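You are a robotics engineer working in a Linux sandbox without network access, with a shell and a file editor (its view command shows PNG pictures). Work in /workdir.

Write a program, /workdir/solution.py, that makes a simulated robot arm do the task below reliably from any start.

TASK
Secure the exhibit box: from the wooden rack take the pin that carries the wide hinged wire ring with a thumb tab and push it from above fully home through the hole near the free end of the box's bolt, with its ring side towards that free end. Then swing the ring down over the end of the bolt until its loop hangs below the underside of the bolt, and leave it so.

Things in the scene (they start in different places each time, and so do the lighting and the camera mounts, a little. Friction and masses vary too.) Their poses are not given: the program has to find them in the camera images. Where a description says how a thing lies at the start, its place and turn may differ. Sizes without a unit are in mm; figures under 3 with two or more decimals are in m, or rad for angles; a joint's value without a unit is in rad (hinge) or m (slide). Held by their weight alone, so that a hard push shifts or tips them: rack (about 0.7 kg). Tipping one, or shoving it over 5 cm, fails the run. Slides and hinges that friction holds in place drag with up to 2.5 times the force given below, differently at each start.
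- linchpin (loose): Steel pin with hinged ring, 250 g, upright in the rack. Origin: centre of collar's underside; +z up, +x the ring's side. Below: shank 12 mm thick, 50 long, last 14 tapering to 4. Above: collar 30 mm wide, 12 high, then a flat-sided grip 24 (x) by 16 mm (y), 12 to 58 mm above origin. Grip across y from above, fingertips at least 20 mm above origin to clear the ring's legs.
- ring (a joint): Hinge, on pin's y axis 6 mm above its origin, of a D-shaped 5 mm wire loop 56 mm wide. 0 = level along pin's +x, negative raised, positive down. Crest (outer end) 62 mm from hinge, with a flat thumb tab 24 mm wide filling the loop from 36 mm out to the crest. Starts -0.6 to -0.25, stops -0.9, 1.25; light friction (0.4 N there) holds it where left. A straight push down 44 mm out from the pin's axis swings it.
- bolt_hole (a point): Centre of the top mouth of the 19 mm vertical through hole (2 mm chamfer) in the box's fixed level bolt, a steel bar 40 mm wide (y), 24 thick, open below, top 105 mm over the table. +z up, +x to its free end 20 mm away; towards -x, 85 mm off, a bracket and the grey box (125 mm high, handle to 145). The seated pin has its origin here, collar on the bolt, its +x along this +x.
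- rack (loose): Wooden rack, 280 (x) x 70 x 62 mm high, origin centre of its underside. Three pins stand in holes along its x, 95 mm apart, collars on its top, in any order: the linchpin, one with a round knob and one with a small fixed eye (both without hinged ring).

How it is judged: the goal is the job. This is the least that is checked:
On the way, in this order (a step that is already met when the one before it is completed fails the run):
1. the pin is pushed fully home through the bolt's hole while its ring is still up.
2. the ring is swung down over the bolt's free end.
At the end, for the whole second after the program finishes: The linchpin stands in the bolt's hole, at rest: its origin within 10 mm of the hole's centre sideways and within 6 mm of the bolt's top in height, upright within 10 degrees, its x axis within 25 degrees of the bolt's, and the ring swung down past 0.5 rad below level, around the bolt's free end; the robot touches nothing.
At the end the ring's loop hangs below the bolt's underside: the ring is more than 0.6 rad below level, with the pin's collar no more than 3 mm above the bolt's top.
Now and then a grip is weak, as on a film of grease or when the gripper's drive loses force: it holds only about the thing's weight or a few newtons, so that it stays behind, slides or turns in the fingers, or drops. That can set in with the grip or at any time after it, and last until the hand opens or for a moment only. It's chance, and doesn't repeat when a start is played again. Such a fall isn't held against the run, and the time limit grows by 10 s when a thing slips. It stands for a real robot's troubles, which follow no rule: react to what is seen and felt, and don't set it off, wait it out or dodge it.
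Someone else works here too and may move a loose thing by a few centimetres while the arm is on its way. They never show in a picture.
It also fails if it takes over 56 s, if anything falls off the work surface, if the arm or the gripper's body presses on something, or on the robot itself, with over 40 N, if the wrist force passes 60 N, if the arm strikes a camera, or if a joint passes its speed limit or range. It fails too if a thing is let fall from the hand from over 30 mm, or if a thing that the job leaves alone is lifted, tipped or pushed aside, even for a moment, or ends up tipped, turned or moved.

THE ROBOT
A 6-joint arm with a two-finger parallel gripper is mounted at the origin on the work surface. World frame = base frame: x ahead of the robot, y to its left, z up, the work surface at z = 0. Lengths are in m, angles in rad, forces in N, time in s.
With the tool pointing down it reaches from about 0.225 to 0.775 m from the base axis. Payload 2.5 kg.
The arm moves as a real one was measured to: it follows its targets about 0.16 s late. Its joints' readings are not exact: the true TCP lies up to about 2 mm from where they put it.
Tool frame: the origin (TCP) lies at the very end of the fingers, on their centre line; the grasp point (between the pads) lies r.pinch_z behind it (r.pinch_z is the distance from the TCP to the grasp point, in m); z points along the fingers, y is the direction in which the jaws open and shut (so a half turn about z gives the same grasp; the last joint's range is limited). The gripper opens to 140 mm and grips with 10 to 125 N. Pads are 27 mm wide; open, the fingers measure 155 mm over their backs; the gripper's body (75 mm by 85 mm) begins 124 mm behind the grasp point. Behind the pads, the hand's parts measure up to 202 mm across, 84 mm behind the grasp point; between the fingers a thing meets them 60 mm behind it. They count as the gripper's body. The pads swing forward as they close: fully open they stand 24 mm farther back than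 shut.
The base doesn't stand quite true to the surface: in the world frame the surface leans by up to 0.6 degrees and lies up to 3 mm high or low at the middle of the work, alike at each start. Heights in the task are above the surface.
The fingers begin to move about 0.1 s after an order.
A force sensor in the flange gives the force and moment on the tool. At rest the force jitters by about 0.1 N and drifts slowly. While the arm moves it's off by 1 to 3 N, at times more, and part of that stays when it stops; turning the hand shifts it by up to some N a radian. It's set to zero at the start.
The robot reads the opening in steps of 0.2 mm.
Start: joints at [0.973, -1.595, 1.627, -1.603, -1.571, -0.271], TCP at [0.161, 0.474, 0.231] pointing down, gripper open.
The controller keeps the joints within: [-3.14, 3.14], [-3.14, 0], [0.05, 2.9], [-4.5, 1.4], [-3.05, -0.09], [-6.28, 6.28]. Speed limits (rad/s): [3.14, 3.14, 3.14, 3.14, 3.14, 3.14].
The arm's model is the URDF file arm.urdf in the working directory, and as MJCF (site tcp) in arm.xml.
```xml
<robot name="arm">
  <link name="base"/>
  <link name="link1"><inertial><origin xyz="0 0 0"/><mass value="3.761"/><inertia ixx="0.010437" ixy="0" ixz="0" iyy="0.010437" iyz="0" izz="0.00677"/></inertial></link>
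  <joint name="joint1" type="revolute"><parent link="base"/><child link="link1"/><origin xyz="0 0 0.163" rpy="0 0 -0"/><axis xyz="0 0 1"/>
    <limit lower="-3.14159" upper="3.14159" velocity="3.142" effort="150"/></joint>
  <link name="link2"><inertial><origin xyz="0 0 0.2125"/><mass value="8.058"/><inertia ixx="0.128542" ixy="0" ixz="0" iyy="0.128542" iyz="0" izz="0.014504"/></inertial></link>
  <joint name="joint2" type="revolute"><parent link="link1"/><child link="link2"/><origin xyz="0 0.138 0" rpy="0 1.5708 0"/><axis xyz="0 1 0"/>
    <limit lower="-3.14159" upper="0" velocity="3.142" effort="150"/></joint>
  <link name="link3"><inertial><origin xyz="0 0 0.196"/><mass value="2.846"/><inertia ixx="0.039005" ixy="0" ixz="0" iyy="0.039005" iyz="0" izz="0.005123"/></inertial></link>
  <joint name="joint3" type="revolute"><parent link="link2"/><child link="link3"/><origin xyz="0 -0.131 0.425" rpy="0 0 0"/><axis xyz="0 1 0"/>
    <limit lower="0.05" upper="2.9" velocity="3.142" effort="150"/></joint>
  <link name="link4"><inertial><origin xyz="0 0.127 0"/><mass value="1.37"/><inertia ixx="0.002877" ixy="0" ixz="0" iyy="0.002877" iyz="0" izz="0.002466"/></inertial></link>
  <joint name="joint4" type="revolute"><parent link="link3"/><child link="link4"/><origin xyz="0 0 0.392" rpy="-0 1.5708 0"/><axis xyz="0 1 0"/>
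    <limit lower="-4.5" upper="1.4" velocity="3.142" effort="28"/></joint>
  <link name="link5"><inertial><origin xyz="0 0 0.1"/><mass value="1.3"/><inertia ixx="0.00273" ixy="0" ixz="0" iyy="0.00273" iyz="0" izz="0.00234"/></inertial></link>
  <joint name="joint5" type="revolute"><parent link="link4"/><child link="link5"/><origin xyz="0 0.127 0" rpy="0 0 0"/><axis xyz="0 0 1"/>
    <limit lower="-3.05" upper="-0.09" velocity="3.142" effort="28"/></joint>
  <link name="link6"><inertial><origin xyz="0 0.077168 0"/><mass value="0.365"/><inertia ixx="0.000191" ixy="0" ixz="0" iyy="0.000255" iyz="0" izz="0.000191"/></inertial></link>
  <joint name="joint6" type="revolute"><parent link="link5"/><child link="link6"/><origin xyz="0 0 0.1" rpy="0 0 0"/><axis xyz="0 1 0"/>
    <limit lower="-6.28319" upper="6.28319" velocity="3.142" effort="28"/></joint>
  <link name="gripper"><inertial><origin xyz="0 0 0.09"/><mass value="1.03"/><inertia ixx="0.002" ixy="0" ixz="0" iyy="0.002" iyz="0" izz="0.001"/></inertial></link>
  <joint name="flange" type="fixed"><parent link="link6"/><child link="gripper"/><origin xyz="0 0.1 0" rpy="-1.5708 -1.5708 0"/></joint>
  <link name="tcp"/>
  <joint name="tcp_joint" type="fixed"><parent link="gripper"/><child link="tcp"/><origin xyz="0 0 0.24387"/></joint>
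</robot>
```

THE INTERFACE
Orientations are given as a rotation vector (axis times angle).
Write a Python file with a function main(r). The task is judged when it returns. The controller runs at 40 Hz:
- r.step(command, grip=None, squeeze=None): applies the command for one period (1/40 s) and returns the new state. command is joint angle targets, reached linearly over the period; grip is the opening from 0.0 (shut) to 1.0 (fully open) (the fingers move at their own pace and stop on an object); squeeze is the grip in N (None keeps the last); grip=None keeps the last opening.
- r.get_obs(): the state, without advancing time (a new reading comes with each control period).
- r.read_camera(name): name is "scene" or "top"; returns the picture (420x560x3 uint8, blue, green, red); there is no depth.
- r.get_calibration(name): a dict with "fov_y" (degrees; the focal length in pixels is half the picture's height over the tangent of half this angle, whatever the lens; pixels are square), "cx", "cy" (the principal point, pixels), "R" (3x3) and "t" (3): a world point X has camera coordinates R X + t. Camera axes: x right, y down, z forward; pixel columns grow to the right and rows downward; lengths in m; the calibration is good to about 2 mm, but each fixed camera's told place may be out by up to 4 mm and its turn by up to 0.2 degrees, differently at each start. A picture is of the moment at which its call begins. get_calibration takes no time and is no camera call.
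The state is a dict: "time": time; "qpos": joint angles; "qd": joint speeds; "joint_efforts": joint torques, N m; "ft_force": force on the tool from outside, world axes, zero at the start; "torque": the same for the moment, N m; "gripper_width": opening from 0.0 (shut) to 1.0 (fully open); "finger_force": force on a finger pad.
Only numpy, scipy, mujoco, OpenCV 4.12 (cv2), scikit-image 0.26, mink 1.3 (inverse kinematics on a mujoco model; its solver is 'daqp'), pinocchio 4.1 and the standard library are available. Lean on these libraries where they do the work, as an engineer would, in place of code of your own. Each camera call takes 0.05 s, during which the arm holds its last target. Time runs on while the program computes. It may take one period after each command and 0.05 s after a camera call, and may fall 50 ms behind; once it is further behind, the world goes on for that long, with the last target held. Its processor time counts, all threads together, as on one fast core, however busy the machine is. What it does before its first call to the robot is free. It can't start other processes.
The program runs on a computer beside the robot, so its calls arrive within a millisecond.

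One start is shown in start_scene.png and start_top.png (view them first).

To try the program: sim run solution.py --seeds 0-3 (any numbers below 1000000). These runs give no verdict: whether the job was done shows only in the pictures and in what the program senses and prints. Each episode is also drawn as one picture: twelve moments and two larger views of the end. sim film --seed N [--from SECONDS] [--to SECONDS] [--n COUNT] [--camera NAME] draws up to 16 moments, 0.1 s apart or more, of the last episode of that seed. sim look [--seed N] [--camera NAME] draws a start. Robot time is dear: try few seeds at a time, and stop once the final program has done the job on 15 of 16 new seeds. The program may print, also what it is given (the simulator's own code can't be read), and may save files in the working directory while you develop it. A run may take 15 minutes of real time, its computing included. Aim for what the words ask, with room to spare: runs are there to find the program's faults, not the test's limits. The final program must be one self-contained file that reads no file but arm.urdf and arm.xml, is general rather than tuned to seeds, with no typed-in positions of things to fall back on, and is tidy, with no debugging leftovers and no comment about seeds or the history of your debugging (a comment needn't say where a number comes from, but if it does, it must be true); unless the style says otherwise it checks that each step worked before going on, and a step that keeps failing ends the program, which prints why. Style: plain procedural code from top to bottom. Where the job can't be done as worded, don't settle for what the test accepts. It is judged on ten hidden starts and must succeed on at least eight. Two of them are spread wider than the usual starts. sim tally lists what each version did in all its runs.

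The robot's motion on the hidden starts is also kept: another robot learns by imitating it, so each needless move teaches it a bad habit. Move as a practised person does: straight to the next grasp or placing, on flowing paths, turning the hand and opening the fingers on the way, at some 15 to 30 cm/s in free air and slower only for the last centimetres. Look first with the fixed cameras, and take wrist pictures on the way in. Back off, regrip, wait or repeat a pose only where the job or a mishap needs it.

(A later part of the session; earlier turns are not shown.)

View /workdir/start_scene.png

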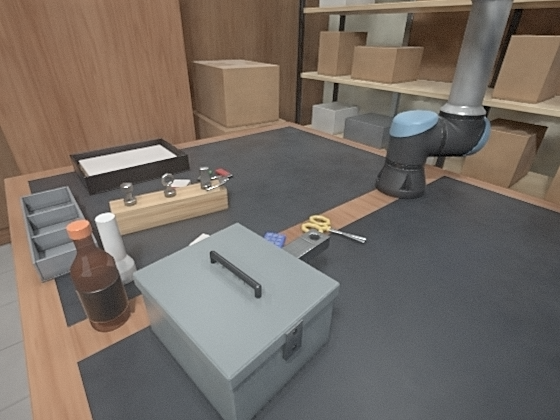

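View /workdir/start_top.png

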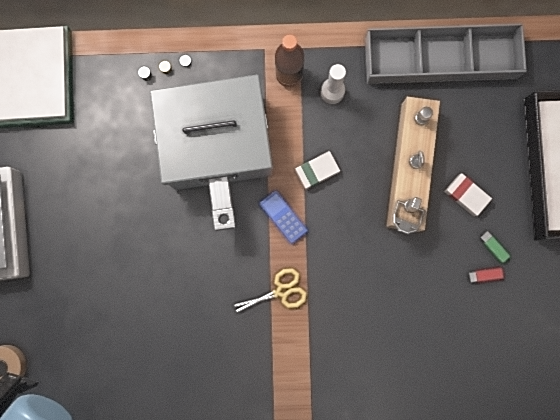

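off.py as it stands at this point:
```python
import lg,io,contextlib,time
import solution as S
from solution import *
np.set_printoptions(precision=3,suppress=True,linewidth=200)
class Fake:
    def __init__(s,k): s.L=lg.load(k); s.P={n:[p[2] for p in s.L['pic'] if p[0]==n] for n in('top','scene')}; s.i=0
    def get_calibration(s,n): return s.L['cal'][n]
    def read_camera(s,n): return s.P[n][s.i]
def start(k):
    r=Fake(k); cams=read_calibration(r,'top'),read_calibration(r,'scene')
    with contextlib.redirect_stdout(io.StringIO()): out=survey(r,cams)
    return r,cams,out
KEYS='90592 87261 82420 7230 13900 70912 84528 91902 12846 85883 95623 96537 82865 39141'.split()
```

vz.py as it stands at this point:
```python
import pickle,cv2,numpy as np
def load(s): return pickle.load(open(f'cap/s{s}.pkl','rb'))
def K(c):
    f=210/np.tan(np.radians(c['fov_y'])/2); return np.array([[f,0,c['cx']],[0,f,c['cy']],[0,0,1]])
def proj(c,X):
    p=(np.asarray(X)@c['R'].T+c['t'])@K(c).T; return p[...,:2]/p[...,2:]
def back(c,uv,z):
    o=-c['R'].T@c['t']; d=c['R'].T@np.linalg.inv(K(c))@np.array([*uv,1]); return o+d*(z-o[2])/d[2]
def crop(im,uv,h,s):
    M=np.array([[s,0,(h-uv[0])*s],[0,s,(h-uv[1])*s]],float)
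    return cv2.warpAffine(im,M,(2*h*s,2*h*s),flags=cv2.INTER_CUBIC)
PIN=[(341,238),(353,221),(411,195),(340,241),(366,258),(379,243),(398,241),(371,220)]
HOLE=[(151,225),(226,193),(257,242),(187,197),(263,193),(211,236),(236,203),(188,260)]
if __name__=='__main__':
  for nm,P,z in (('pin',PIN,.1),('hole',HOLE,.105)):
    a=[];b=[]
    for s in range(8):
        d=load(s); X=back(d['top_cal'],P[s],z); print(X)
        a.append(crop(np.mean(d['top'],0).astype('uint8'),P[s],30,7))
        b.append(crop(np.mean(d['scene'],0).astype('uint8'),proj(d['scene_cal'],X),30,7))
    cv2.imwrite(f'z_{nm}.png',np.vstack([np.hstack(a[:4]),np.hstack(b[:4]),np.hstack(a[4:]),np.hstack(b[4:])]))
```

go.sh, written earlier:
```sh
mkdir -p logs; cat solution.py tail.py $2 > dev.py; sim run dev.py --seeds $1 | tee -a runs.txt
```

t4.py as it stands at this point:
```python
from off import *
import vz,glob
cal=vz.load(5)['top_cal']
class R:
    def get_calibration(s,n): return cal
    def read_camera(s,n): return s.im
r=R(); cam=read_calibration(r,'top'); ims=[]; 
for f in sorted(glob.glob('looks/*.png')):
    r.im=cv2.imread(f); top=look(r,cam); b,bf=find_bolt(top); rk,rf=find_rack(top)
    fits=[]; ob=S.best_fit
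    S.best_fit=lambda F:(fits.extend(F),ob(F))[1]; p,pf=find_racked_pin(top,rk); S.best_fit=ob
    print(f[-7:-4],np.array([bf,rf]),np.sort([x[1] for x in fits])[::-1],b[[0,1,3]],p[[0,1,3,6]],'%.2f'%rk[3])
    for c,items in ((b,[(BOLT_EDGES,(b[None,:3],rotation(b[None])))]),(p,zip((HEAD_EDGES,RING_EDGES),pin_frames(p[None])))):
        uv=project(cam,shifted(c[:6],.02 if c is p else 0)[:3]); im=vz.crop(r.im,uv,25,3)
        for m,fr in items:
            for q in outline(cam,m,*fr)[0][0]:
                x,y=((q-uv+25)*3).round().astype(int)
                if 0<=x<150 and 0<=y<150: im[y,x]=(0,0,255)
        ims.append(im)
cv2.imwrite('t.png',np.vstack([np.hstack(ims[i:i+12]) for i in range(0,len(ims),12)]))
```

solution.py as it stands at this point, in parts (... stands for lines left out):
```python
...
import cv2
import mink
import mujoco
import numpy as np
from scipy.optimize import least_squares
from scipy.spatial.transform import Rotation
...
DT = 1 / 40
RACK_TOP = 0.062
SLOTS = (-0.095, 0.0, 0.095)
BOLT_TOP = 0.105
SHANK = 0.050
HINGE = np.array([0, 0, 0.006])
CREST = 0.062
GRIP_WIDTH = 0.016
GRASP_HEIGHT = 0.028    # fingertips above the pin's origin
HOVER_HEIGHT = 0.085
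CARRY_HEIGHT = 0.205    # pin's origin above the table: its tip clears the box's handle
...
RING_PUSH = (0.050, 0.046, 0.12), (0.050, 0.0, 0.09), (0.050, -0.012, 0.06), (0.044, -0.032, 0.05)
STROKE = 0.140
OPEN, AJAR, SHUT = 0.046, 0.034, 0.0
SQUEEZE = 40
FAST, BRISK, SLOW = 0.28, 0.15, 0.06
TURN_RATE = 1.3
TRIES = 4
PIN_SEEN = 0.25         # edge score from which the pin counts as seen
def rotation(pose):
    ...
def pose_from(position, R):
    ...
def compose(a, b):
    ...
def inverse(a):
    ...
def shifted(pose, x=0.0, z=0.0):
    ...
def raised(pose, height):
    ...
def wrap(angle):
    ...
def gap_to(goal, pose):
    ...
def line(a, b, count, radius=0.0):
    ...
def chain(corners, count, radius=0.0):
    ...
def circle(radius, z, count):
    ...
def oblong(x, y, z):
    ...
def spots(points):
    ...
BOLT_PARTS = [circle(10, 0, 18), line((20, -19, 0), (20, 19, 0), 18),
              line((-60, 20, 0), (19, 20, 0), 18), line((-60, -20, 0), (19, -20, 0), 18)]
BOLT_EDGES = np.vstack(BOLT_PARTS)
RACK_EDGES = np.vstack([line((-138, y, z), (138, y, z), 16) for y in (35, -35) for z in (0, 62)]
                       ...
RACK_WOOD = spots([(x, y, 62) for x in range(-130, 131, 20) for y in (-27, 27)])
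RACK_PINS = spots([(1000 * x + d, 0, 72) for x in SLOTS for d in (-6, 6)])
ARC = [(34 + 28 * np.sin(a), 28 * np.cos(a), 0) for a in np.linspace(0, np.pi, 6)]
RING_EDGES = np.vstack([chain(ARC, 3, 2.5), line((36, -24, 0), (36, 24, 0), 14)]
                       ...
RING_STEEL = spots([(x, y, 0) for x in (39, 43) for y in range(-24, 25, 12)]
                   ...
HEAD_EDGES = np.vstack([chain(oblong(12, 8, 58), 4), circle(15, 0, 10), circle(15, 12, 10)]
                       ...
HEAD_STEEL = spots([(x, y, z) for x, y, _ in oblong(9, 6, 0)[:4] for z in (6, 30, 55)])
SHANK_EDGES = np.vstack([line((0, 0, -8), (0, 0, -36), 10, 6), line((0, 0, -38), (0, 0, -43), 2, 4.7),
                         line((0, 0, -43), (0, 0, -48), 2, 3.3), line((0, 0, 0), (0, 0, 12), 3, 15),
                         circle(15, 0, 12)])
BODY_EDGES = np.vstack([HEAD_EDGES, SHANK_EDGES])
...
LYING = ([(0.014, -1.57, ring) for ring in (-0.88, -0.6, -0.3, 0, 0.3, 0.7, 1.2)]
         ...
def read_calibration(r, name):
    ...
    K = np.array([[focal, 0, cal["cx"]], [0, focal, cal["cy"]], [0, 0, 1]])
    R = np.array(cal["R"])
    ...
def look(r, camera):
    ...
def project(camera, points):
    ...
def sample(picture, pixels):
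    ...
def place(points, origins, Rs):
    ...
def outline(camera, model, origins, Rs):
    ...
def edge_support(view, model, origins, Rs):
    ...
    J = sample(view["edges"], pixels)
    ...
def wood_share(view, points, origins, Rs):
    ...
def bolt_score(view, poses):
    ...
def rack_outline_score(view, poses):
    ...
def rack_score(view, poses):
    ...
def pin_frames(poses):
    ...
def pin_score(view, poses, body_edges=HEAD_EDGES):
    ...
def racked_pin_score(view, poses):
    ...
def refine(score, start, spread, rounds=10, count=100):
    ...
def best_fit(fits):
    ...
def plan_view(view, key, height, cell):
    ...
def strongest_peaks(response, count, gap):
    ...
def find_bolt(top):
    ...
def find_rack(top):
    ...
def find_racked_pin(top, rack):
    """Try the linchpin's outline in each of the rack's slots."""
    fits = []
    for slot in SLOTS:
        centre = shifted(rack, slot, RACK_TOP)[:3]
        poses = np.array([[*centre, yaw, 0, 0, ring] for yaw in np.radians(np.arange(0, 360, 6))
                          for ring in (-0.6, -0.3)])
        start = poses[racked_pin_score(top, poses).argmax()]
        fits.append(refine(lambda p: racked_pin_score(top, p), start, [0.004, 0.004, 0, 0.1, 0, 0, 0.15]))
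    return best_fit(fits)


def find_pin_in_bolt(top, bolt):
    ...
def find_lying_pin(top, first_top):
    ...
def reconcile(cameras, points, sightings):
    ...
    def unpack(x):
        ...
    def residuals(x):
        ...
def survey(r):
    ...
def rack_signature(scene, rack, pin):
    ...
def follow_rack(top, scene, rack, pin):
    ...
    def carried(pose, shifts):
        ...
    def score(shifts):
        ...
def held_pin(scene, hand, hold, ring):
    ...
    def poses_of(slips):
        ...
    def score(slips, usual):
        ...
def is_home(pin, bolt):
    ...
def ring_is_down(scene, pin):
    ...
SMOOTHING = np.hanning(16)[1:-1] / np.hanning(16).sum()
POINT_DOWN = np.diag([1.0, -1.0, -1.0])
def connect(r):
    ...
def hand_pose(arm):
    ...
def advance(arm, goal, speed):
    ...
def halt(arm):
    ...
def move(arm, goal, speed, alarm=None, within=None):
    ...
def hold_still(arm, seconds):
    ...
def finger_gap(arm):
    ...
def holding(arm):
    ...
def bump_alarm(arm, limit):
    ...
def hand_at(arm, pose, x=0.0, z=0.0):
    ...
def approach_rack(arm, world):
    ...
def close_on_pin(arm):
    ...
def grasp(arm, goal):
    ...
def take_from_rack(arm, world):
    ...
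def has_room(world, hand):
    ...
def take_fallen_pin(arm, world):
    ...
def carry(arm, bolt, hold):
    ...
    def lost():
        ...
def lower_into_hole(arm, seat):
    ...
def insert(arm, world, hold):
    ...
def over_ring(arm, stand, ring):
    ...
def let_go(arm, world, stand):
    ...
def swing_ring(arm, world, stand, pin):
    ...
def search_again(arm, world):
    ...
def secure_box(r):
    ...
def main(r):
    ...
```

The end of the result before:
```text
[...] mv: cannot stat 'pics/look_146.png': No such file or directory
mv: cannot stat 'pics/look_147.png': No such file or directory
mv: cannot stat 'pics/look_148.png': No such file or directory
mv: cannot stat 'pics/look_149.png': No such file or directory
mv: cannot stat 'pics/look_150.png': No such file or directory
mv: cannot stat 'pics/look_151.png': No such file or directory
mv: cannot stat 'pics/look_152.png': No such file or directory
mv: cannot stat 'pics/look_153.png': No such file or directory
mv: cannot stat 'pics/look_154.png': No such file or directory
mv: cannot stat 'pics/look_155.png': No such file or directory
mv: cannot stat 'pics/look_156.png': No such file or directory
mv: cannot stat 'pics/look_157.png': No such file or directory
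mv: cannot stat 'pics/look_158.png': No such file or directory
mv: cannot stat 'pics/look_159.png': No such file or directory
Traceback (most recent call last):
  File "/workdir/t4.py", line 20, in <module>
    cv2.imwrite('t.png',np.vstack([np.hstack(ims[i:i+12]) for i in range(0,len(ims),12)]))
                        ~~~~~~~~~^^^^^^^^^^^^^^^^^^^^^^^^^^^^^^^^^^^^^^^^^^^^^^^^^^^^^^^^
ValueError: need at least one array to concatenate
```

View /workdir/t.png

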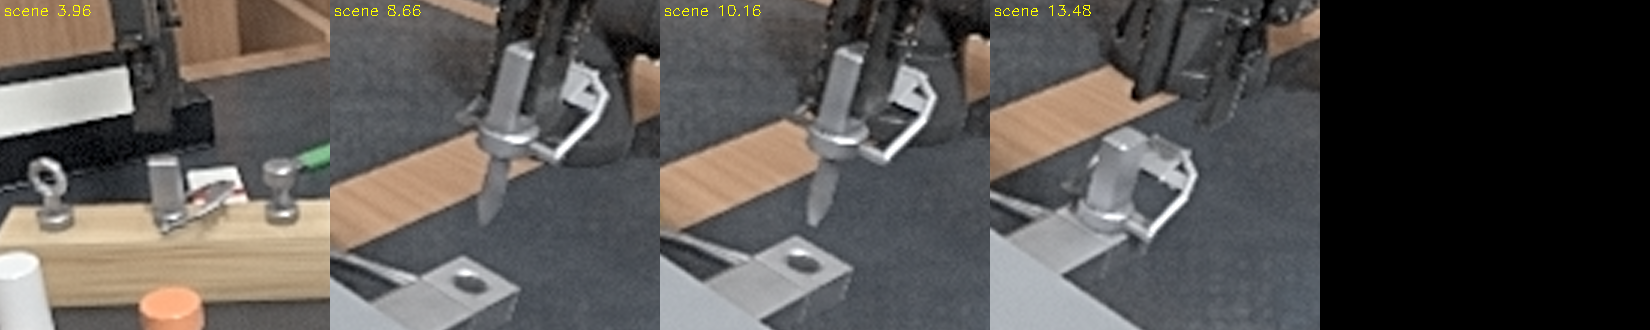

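```bash
cd /workdir; ls pics | grep look | tr '\n' ' '; i=100; for f in $(ls -v pics/look_* | tail -60); do mv $f looks/look_$i.png; i=$((i+1)); done; python t4.py
```

View /workdir/t.png

```text
look_1.png look_10.png look_11.png look_12.png look_13.png look_14.png look_15.png look_16.png look_17.png look_18.png look_19.png look_2.png look_20.png look_21.png look_22.png look_23.png look_24.png look_25.png look_26.png look_27.png look_28.png look_29.png look_3.png look_30.png look_31.png look_32.png look_33.png look_34.png look_35.png look_36.png look_37.png look_38.png look_39.png look_4.png look_40.png look_41.png look_42.png look_43.png look_44.png look_45.png look_46.png look_47.png look_48.png look_49.png look_5.png look_50.png look_51.png look_52.png look_53.png look_54.png look_55.png look_56.png look_57.png look_58.png look_59.png look_6.png look_60.png look_61.png look_7.png look_8.png look_9.png 100 [1.377 2.061] [0.572 0.324 0.271] [0.452 0.273 3.427] [ 0.687 -0.064  3.872 -0.34 ] 0.61
101 [1.401 1.924] [0.661 0.386 0.364] [0.494 0.262 3.088] [ 0.614 -0.104  2.694 -0.244] -0.25
102 [1.314 1.86 ] [0.581 0.405 0.222] [0.494 0.208 3.231] [ 0.572 -0.183  2.805 -0.668] -0.10
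103 [1.333 1.852] [0.491 0.308 0.228] [0.556 0.142 3.384] [ 0.677 -0.11   3.285 -0.593] 0.03
104 [1.4   1.698] [0.728 0.461 0.282] [0.55  0.224 2.805] [ 0.532 -0.216  3.346 -0.359] 0.13
105 [1.396 1.851] [0.92  0.341 0.284] [0.446 0.121 3.126] [ 0.442 -0.322  3.288 -0.186] -0.04
106 [1.356 2.018] [0.725 0.35  0.263] [0.429 0.097 3.22 ] [ 0.639 -0.195  3.756 -0.329] 0.27
107 [1.45  1.908] [0.806 0.363 0.325] [0.528 0.131 3.294] [ 0.488 -0.301  3.028 -0.351] 0.03
108 [1.412 1.76 ] [0.932 0.373 0.273] [0.458 0.136 3.188] [ 0.508 -0.151  3.141 -0.353] 0.03
109 [1.407 1.906] [0.688 0.357 0.322] [0.441 0.231 3.312] [ 0.539 -0.297  2.843 -0.328] -0.40
110 [1.32  1.916] [0.693 0.387 0.236] [0.56  0.025 2.984] [ 0.583 -0.212  2.956 -0.479] 0.03
111 [1.355 1.96 ] [0.706 0.402 0.201] [0.439 0.186 3.252] [ 0.61  -0.302  3.725 -0.519] 0.45
112 [1.459 1.903] [0.92  0.303 0.202] [0.457 0.24  3.312] [ 0.535 -0.243  3.534 -0.206] 0.20
113 [1.404 1.672] [0.655 0.403 0.312] [0.513 0.098 3.018] [ 0.516 -0.207  2.899 -0.441] -0.05
114 [1.458 1.891] [0.787 0.314 0.288] [0.434 0.133 3.258] [ 0.334 -0.308  2.837 -0.256] -0.07
115 [1.381 1.685] [0.934 0.344 0.208] [0.45  0.131 3.365] [ 0.499 -0.231  3.297 -0.357] 0.33
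116 [1.323 1.794] [0.606 0.348 0.309] [0.475 0.059 3.47 ] [ 0.685 -0.206  2.758 -0.505] -0.18
117 [1.387 2.032] [0.773 0.423 0.389] [0.491 0.25  3.293] [ 0.538 -0.038  3.43  -0.463] 0.41
118 [1.356 1.906] [0.677 0.3   0.297] [0.445 0.102 2.951] [ 0.679 -0.279  3.282 -0.305] -0.07
119 [1.374 1.53 ] [0.643 0.455 0.327] [0.467 0.121 3.026] [ 0.625 -0.327  2.854 -0.487] -0.24
120 [1.446 2.014] [0.604 0.327 0.216] [0.443 0.097 3.253] [ 0.449 -0.201  2.772 -0.579] -0.07
121 [1.4   2.075] [0.61  0.33  0.243] [0.462 0.031 3.166] [ 0.551 -0.292  2.772 -0.313] -0.12
122 [1.422 1.993] [0.685 0.311 0.271] [0.46  0.122 3.245] [ 0.477 -0.216  2.704 -0.391] -0.60
123 [1.375 2.001] [0.701 0.405 0.263] [0.498 0.293 2.808] [ 0.52  -0.18   3.058 -0.605] -0.07
124 [1.401 1.704] [0.651 0.333 0.321] [0.459 0.185 3.308] [ 0.49  -0.125  3.366 -0.51 ] 0.43
125 [1.445 1.98 ] [0.85  0.353 0.316] [0.527 0.188 3.196] [ 0.465 -0.147  2.982 -0.276] 0.07
126 [1.389 1.955] [0.92  0.448 0.33 ] [0.48  0.102 3.479] [ 0.601 -0.272  2.891 -0.225] -0.01
127 [1.376 1.974] [0.934 0.372 0.313] [0.533 0.094 3.399] [ 0.526 -0.158  3.183 -0.335] 0.24
128 [1.444 2.049] [0.747 0.402 0.329] [0.46  0.157 3.432] [ 0.679 -0.164  3.07  -0.295] -0.24
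129 [1.387 1.822] [0.724 0.356 0.242] [0.54  0.112 3.438] [ 0.647 -0.282  3.225 -0.424] -0.20
130 [1.481 2.04 ] [0.746 0.317 0.228] [0.445 0.209 3.227] [ 0.593 -0.261  3.522 -0.59 ] 0.11
131 [1.33 1.87] [0.642 0.3   0.251] [0.592 0.044 3.268] [ 0.537 -0.269  2.82  -0.548] -0.05
132 [1.364 2.093] [0.84  0.377 0.304] [0.414 0.216 3.419] [ 0.626 -0.158  3.877 -0.369] 0.43
133 [1.383 2.019] [0.687 0.411 0.255] [0.449 0.037 3.193] [ 0.551 -0.313  3.052 -0.391] -0.21
134 [1.111 1.748] [0.627 0.399 0.385] [0.604 0.034 3.336] [ 0.645 -0.279  2.737 -0.578] -0.39
135 [1.402 2.137] [0.61  0.331 0.276] [0.451 0.23  3.478] [ 0.677 -0.159  3.14  -0.55 ] 0.23
136 [1.435 1.857] [0.743 0.325 0.272] [0.493 0.19  3.339] [ 0.421 -0.192  2.348 -0.335] -0.54
137 [1.449 1.819] [0.995 0.326 0.219] [ 0.637 -0.005  3.231] [ 0.472 -0.168  3.749 -0.456] 0.44
138 [1.439 1.879] [0.865 0.306 0.27 ] [0.449 0.197 3.447] [ 0.542 -0.183  3.215 -0.305] 0.24
139 [1.382 2.079] [0.755 0.402 0.252] [0.565 0.067 3.032] [ 0.565 -0.264  3.17  -0.257] 0.05
140 [1.455 2.049] [0.932 0.416 0.285] [0.515 0.188 3.43 ] [ 0.425 -0.271  2.975 -0.52 ] -0.44
141 [1.438 1.855] [0.793 0.326 0.27 ] [0.412 0.231 2.902] [ 0.41  -0.298  2.924 -0.271] -0.19
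142 [1.358 1.813] [0.808 0.308 0.286] [0.425 0.096 3.464] [ 0.395 -0.262  3.196 -0.545] -0.18
143 [1.389 1.475] [0.666 0.384 0.289] [0.576 0.054 3.246] [ 0.534 -0.351  2.914 -0.464] -0.41
144 [1.462 1.787] [0.639 0.358 0.28 ] [0.407 0.192 3.374] [ 0.548 -0.193  3.132 -0.346] -0.10
145 [1.425 1.853] [0.829 0.342 0.316] [0.395 0.193 3.03 ] [ 0.561 -0.243  3.347 -0.307] -0.03
146 [1.451 1.95 ] [0.703 0.34  0.244] [0.447 0.202 3.447] [ 0.601 -0.27   2.666 -0.358] -0.44
147 [1.386 1.74 ] [0.733 0.376 0.274] [0.43  0.125 3.167] [ 0.509 -0.334  3.34  -0.552] 0.45
148 [1.349 1.91 ] [0.738 0.36  0.242] [0.504 0.216 3.267] [ 0.434 -0.258  3.445 -0.603] 0.01
149 [1.366 1.428] [0.603 0.375 0.233] [0.416 0.181 3.275] [ 0.497 -0.362  3.052 -0.491] 0.13
150 [1.421 1.641] [0.74  0.428 0.343] [0.414 0.274 2.997] [ 0.602 -0.177  3.087 -0.517] -0.11
151 [1.416 1.935] [0.807 0.35  0.232] [0.46  0.234 3.235] [ 0.464 -0.174  3.745 -0.573] 0.33
152 [1.445 1.975] [0.968 0.374 0.352] [0.471 0.178 3.174] [ 0.561 -0.129  3.314 -0.321] 0.09
153 [1.281 2.027] [0.664 0.392 0.27 ] [0.486 0.03  3.372] [ 0.496 -0.192  2.869 -0.569] -0.11
154 [1.345 1.969] [0.939 0.354 0.338] [0.475 0.263 2.888] [ 0.54  -0.15   3.645 -0.386] 0.22
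155 [1.396 1.771] [0.961 0.407 0.343] [0.497 0.241 3.215] [ 0.555 -0.292  3.66  -0.183] 0.36
156 [1.406 1.734] [0.736 0.384 0.372] [0.388 0.096 3.155] [ 0.443 -0.292  3.01  -0.446] -0.39
157 [1.365 2.049] [0.707 0.373 0.28 ] [0.408 0.211 2.908] [ 0.685 -0.126  2.711 -0.466] -0.18
158 [1.354 1.813] [0.653 0.322 0.306] [0.519 0.154 3.198] [ 0.588 -0.152  3.349 -0.218] -0.09
159 [1.451 1.979] [0.761 0.269 0.223] [0.529 0.14  3.128] [ 0.58  -0.286  2.959 -0.606] -0.16
```

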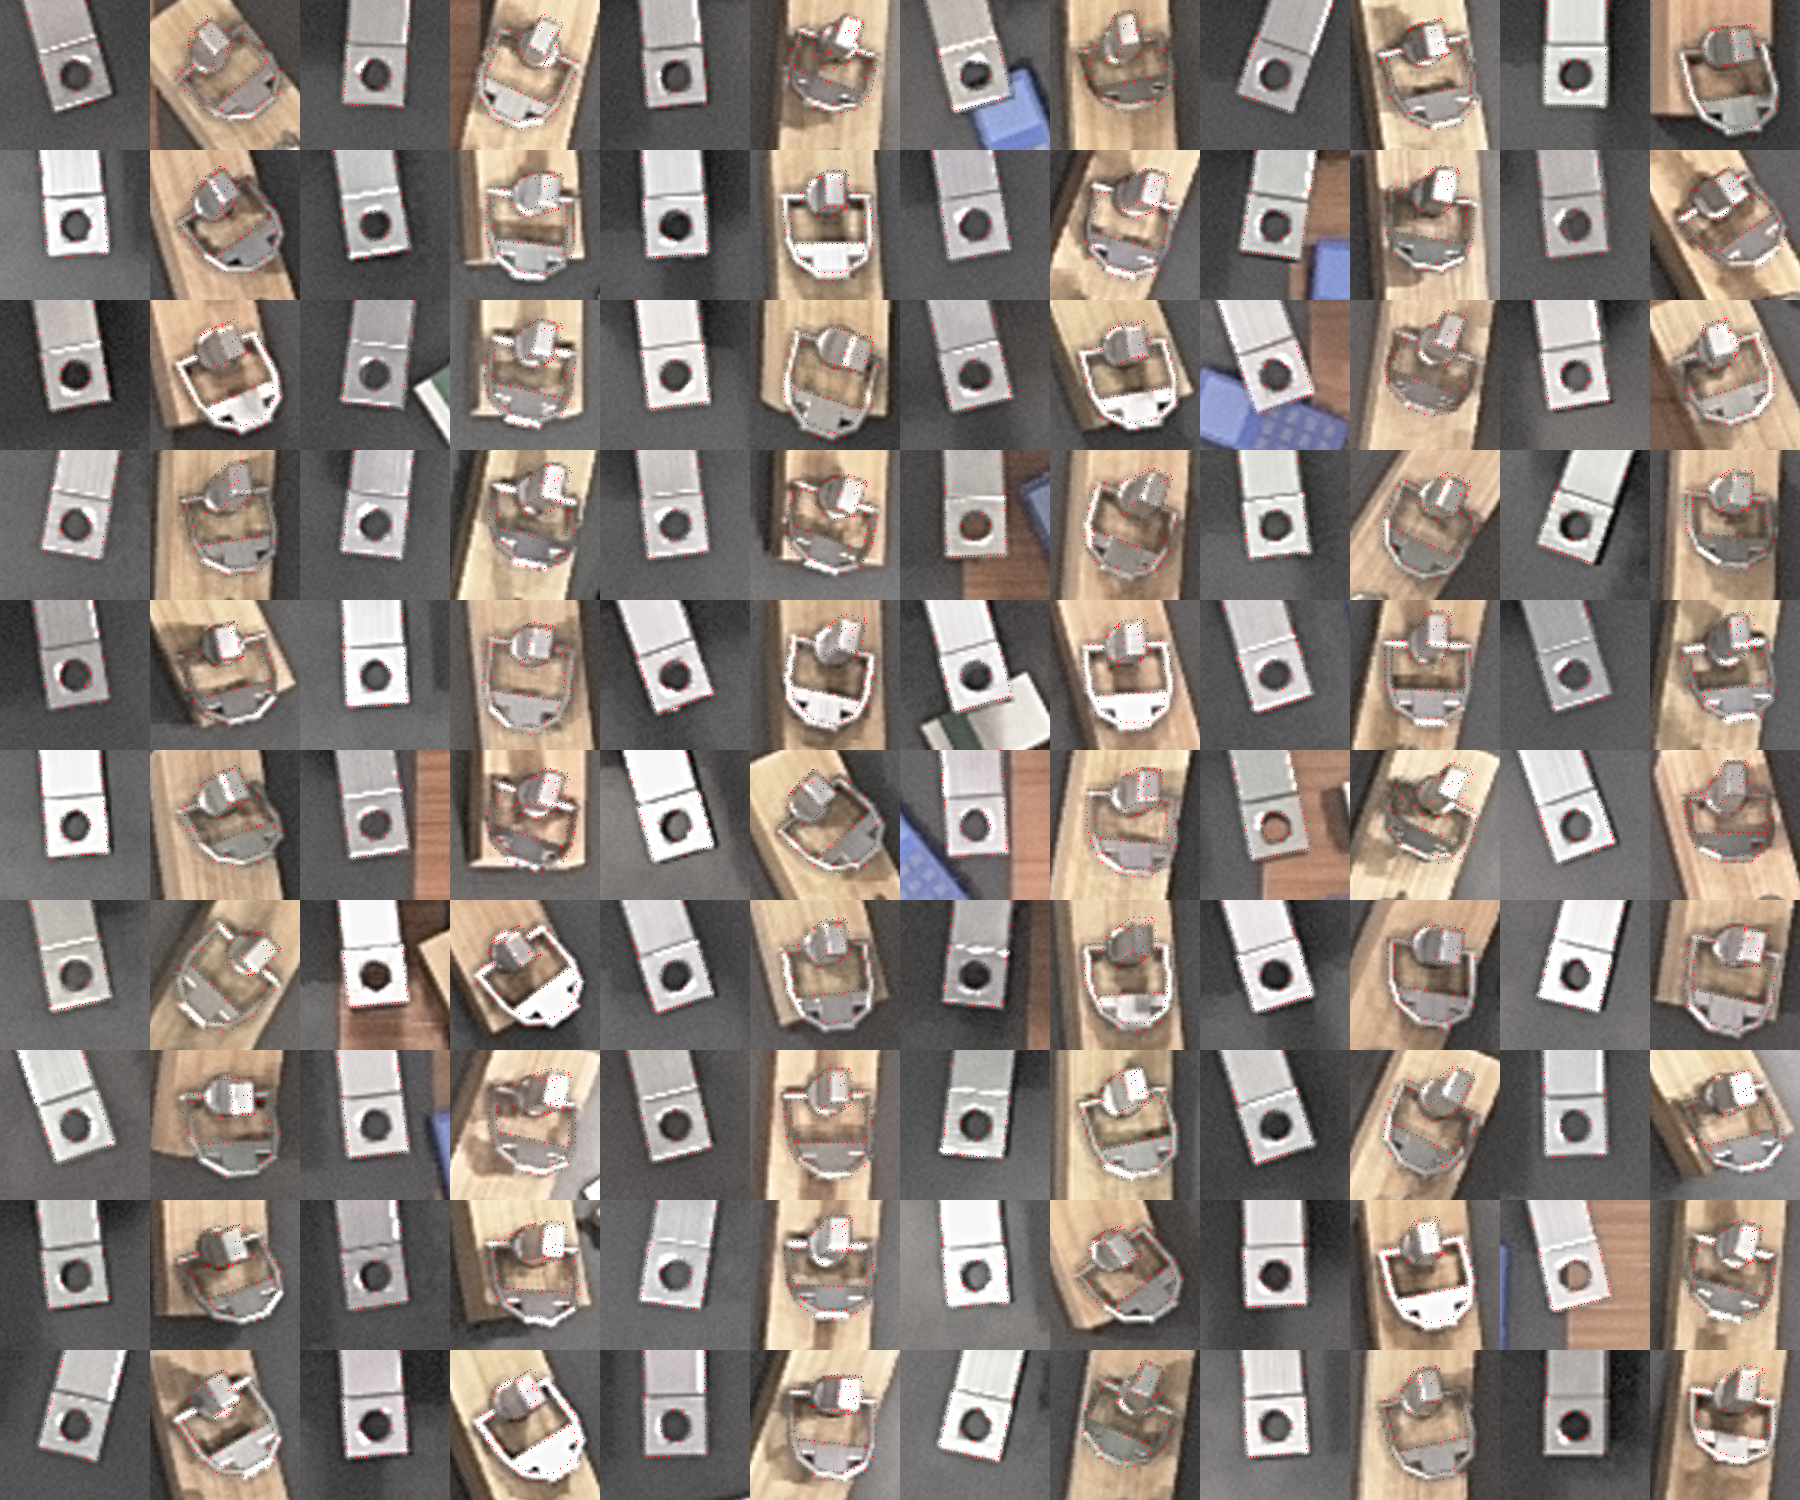

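```bash
cd /workdir; python - <<'E'
s=open('solution.py').read()
a='''        centre = shifted(rack, slot, RACK_TOP)[:3]
        poses = np.array([[*centre, yaw, 0, 0, ring] for yaw in np.radians(np.arange(0, 360, 6))
                          for ring in (-0.6, -0.3)])
'''
b='''        centres = [compose(rack, np.array([slot + dx, dy, RACK_TOP, 0, 0, 0]))[:3]
                   for dx, dy in ((0, 0), (0.003, 0), (-0.003, 0), (0, 0.003), (0, -0.003))]
        poses = np.array([[*centre, yaw, 0, 0, ring] for centre in centres
                          for yaw in np.radians(np.arange(0, 360, 6)) for ring in (-0.55, -0.3)])
'''
assert a in s; open('solution.py','w').write(s.replace(a,b))
E
cat > t5.py <<'E'
from off import *
import vz,glob
d=vz.load(3)
for z in (.15,.16,.17,.18,.19,.2): print(z,vz.back(d['top_cal'],(253,36),z),vz.back(d['scene_cal'],(118,249),z))
cal=vz.load(5)['top_cal']
class R:
    def get_calibration(s,n): return cal
    def read_camera(s,n): return s.im
r=R(); cam=read_calibration(r,'top'); D=[]
for f in sorted(glob.glob('looks/*.png')):
    r.im=cv2.imread(f); top=look(r,cam); b,bf=find_bolt(top); rk,rf=find_rack(top); p,pf=find_racked_pin(top,rk)
    I=top['image']; o=cv2.GaussianBlur((I[...,2]-I[...,1])-.6*np.abs(I[...,1]-I[...,0]-40),(0,0),4)[:200,150:480]; _,_,_,uv=cv2.minMaxLoc(o*(top['grey'][:200,150:480]>120))
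    c=vz.back(cal,(uv[0]+150,uv[1]),.17)[:2]; L=p[:2]+np.linspace(0,1,50)[:,None]*(b[:2]-p[:2]); D.append((np.linalg.norm(L-c,axis=1).min(),*c,pf))
D=np.array(sorted(D)); print(D[:8],D[:,3].min())
E
python t5.py
cat > drop.py <<'E'

_step=_R.step
def _s(s,c,grip=None,squeeze=None):
    o=s.r.get_obs()
    if not hasattr(s,'t0') and grip==0 and 12<o['gripper_width']*140<17 and o['finger_force']>20:
        s.t0=o['time']+0.6+(abs(s.r.get_calibration('top')['t'][1])*1e7%100)/100*1.6; print('DROP at',s.t0)
    if hasattr(s,'t0') and s.t0<o['time']<s.t0+.3: grip=.125
    return _step(s,c,grip,squeeze)
_R.step=_s
E
sh go.sh 16-21 drop.py | grep -v drawn
```

```text
0.15 [0.867 0.074 0.15 ] [0.849 0.022 0.15 ]
0.16 [0.862 0.073 0.16 ] [0.85  0.035 0.16 ]
0.17 [0.858 0.073 0.17 ] [0.85  0.049 0.17 ]
0.18 [0.854 0.072 0.18 ] [0.851 0.063 0.18 ]
0.19 [0.85  0.072 0.19 ] [0.851 0.077 0.19 ]
0.2 [0.846 0.071 0.2  ] [0.851 0.091 0.2  ]
[[ 0.085  0.564 -0.001  0.932]
 [ 0.112  0.701 -0.1    0.677]
 [ 0.124  0.78   0.018  0.572]
 [ 0.13   0.678 -0.026  0.726]
 [ 0.14   0.578 -0.347  0.935]
 [ 0.152  0.664 -0.008  0.698]
 [ 0.155  0.779 -0.114  0.626]
 [ 0.156  0.808 -0.03   0.707]] 0.4910326344999407
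seed 16: ran (49.9 s, 4.2 s of it while the program computed)
  peaks (forces smoothed over 0.04 s; joint_speed as a share of its limit): {'wrist_N': 3.71, 'joint_speed': 0.49}
  printed:
    LOG 12846
    fits [1.4046 1.8922 0.6925] [0.5642 0.0768 3.214 ] [ 0.56   -0.35    2.9696 -0.3731]
    touch [ 0.0004  0.0025 -0.    ]
    DROP at 7.315752690088749
    The pin is neither in the hand nor home; looking for it again.
    LOST 7.7667 [ 0.5638 -0.1526  0.232  -0.0615 -0.     -0.    ]
    FOUND [ 0.571  -0.3276  0.014   4.654   0.0512 -1.5417 -0.2637] 0.6574277203612445
    grips [array([0.   , 0.   , 0.036, 0.   , 0.   , 0.85 ]), array([0.   , 0.   , 0.036, 0.   , 0.   , 1.   ]), array([0.   , 0.   , 0.036, 0.   , 0.   , 1.15 ])]
    The pin is neither in the hand nor home; looking for it again.
    LOST 18.75 [ 0.5731 -0.2916  0.0151 -1.6292  0.0512 -0.6917]
    FOUND [ 0.5736 -0.3284  0.014   4.6139 -0.0149 -1.5522 -0.252 ] 0.6522633968945011
    grips [array([0.   , 0.   , 0.036, 0.   , 0.   , 0.85 ]), array([0.   , 0.   , 0.036, 0.   , 0.   , 1.   ]), array([0.   , 0.   , 0.036, 0.   , 0.   , 1.15 ])]
    The pin is neither in the hand nor home; looking for it again.
    LOST 30.8333 [ 0.5772 -0.2925  0.0147 -1.6693 -0.0149 -0.7022]
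    FOUND [ 0.5739 -0.3285  0.014   4.6016 -0.0523 -1.5401 -0.2682] 0.654282562142544
    grips [array([0.   , 0.   , 0.036, 0.   , 0.   , 0.85 ]), array([0.   , 0.   , 0.036, 0.   , 0.   , 1.   ]), array([0.   , 0.   , 0.036, 0.   , 0.   , 1.15 ])]
    The pin is neither in the hand nor home; looking for it again.
    LOST 43.175 [ 0.5779 -0.2928  0.0151 -1.6815 -0.0523 -0.6901]
    FOUND [ 0.5739 -0.3285  0.014   4.6111 -0.0259 -1.5488 -0.2588] 0.6568077084640173
    Gave up: the pin keeps getting away
seed 17: ran (13.31 s, 0.23 s of it while the program computed)
  peaks (forces smoothed over 0.04 s; joint_speed as a share of its limit): {'wrist_N': 3.85, 'joint_speed': 0.27}
  printed:
    LOG 85883
    fits [1.3125 1.928  0.6427] [0.441  0.1245 3.2535] [ 0.4501 -0.1597  2.5828 -0.6299]
    touch [-0.0019 -0.0031 -0.    ]
    DROP at 7.076904931741953
    held [-0.0004  0.0002 -0.0003  0.0043 -0.5466] -0.07747879521170187
    HELD WIDE [-0.0005 -0.0003 -0.0134  0.0617 -0.4944] 0.08924579961303243
    seat 0.08500704663705708 [0. 0. 0.]
    seated [-0.0009 -0.0011 -0.0009  0.1308  0.0085 -0.0084 -0.5023] 0.5033475059996274
    push -0.03031643088295964
    ring 0.4862408266097687 0.24199945235080303 0.7000000000000001
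    The box is secured.
seed 18: ran (44.66 s, 4.16 s of it while the program computed)
  peaks (forces smoothed over 0.04 s; joint_speed as a share of its limit): {'wrist_N': 3.7, 'joint_speed': 0.33}
  printed:
    LOG 95623
    fits [1.3797 1.995  0.7768] [0.489  0.2011 3.2541] [ 0.4973 -0.1563  2.7293 -0.4591]
    DROP at 6.050453052860498
    The pin is neither in the hand nor home; looking for it again.
    LOST 6.5167 [ 0.4947 -0.068   0.2325 -0.2828 -0.     -0.0001]
    FOUND [ 0.5137 -0.133   0.014   4.2081  0.0067 -1.6048 -0.0001] 0.6662296938918637
    grips [array([0.   , 0.   , 0.036, 0.   , 0.   , 0.85 ]), array([0.   , 0.   , 0.036, 0.   , 0.   , 1.   ])]
    The pin is neither in the hand nor home; looking for it again.
    LOST 16.5333 [ 0.5311 -0.1015  0.0128  1.0665 -0.0067  0.7548]
    FOUND [ 0.5138 -0.1331  0.014   4.1987  0.0278 -1.6062  0.003 ] 0.674195922339754
    grips [array([0.   , 0.   , 0.036, 0.   , 0.   , 0.85 ]), array([0.   , 0.   , 0.036, 0.   , 0.   , 1.   ])]
    The pin is neither in the hand nor home; looking for it again.
    LOST 27.5167 [ 0.5315 -0.1018  0.0127  1.0571 -0.0278  0.7562]
    FOUND [ 0.5139 -0.1321  0.014   4.2028  0.0082 -1.6026  0.0027] 0.6713023364210045
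    grips [array([0.   , 0.   , 0.036, 0.   , 0.   , 0.85 ]), array([0.   , 0.   , 0.036, 0.   , 0.   , 1.   ])]
    The pin is neither in the hand nor home; looking for it again.
    LOST 38.4167 [ 0.5314 -0.1007  0.0129  1.0612 -0.0081  0.7526]
    FOUND [ 0.5134 -0.1324  0.014   4.2047 -0.0102 -1.6001 -0.0028] 0.6782878637707972
    Gave up: the pin keeps getting away
seed 19: ran (41.88 s, 3.81 s of it while the program computed)
  peaks (forces smoothed over 0.04 s; joint_speed as a share of its limit): {'wrist_N': 7.25, 'joint_speed': 0.35}
  printed:
    LOG 96537
    fits [1.3354 2.2258 0.6761] [0.5227 0.188  2.8233] [ 0.5365 -0.0801  3.2407 -0.5796]
    DROP at 6.136284843277931
    The pin is neither in the hand nor home; looking for it again.
    LOST 6.5917 [ 0.5272  0.063   0.2335 -0.1249 -0.     -0.0001]
    FOUND [ 0.5166 -0.0539  0.014   4.8369 -0.0357 -1.5636 -0.043 ] 0.5937799068188325
    grips [array([0.   , 0.   , 0.036, 0.   , 0.   , 0.85 ]), array([0.   , 0.   , 0.036, 0.   , 0.   , 1.   ]), array([0.   , 0.   , 0.036, 0.   , 0.   , 1.15 ])]
    touch [-0.01   -0.0012  0.0004]
    The pin is neither in the hand nor home; looking for it again.
    LOST 15.6417 [ 0.5028 -0.0196  0.015  -1.4462 -0.035  -0.7146]
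    FOUND [ 0.5162 -0.0541  0.014   4.8837 -0.1007 -1.5708 -0.0244] 0.6091891820272933
    grips [array([0.   , 0.   , 0.036, 0.   , 0.   , 0.85 ]), array([0.   , 0.   , 0.036, 0.   , 0.   , 1.   ])]
    touch [-0.0025 -0.0004  0.0003]
    The pin is neither in the hand nor home; looking for it again.
    LOST 26.025 [ 0.508  -0.0193  0.0147 -1.3996 -0.0999 -0.722 ]
    FOUND [ 0.5156 -0.0542  0.014   4.8325 -0.06   -1.5593 -0.0464] 0.6171798289920923
    grips [array([0.   , 0.   , 0.036, 0.   , 0.   , 0.85 ]), array([0.   , 0.   , 0.036, 0.   , 0.   , 1.   ]), array([0.   , 0.   , 0.036, 0.   , 0.   , 1.15 ])]
    The pin is neither in the hand nor home; looking for it again.
    LOST 36.075 [ 0.5115 -0.0186  0.0147 -1.4508 -0.0595 -0.7099]
    FOUND [ 0.5166 -0.0544  0.014   4.8278 -0.0272 -1.5595 -0.05  ] 0.6227669111385046
    Gave up: the pin keeps getting away
seed 20: ran (14.52 s, 1.05 s of it while the program computed)
  peaks (forces smoothed over 0.04 s; joint_speed as a share of its limit): {'wrist_N': 3.76, 'joint_speed': 0.24}
  printed:
    LOG 82865
    fits [1.334  1.8602 0.7526] [0.5418 0.0357 3.1742] [ 0.6281 -0.2636  3.4538 -0.4356]
    touch [-0.001  0.003  0.   ]
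    DROP at 7.420503366455436
    seated [ 0.0024 -0.0038 -0.0005 -0.0453 -0.0271  0.0156 -0.3384] 0.05468552724567806
    The pin is neither in the hand nor home; looking for it again.
    LOST 9.375 [0.4952 0.0359 0.1697 0.0326 0.0001 0.0005]
    FOUND [ 0.6171 -0.235   0.014   2.0233 -0.1011 -1.5882  0.2756] 0.7132461542467401
    grips []
    Gave up: there is no room to grasp the fallen pin
seed 21: ran (12.07 s, 1.34 s of it while the program computed)
  peaks (forces smoothed over 0.04 s; joint_speed as a share of its limit): {'wrist_N': 3.93, 'joint_speed': 0.26}
  printed:
    LOG 39141
    fits [1.4324 1.9804 0.911 ] [0.3902 0.2351 3.3488] [ 0.4959 -0.1623  3.0548 -0.261 ]
    DROP at 6.391703204676508
    The pin is neither in the hand nor home; looking for it again.
    LOST 6.85 [ 0.4502 -0.0053  0.234   0.0315 -0.     -0.0001]
    FOUND [ 0.4371  0.0324  0.014   0.3255  0.0448 -1.5736  1.1991] 0.720561527391861
    Gave up: the pin's ring has folded down in the fall
6 run
```

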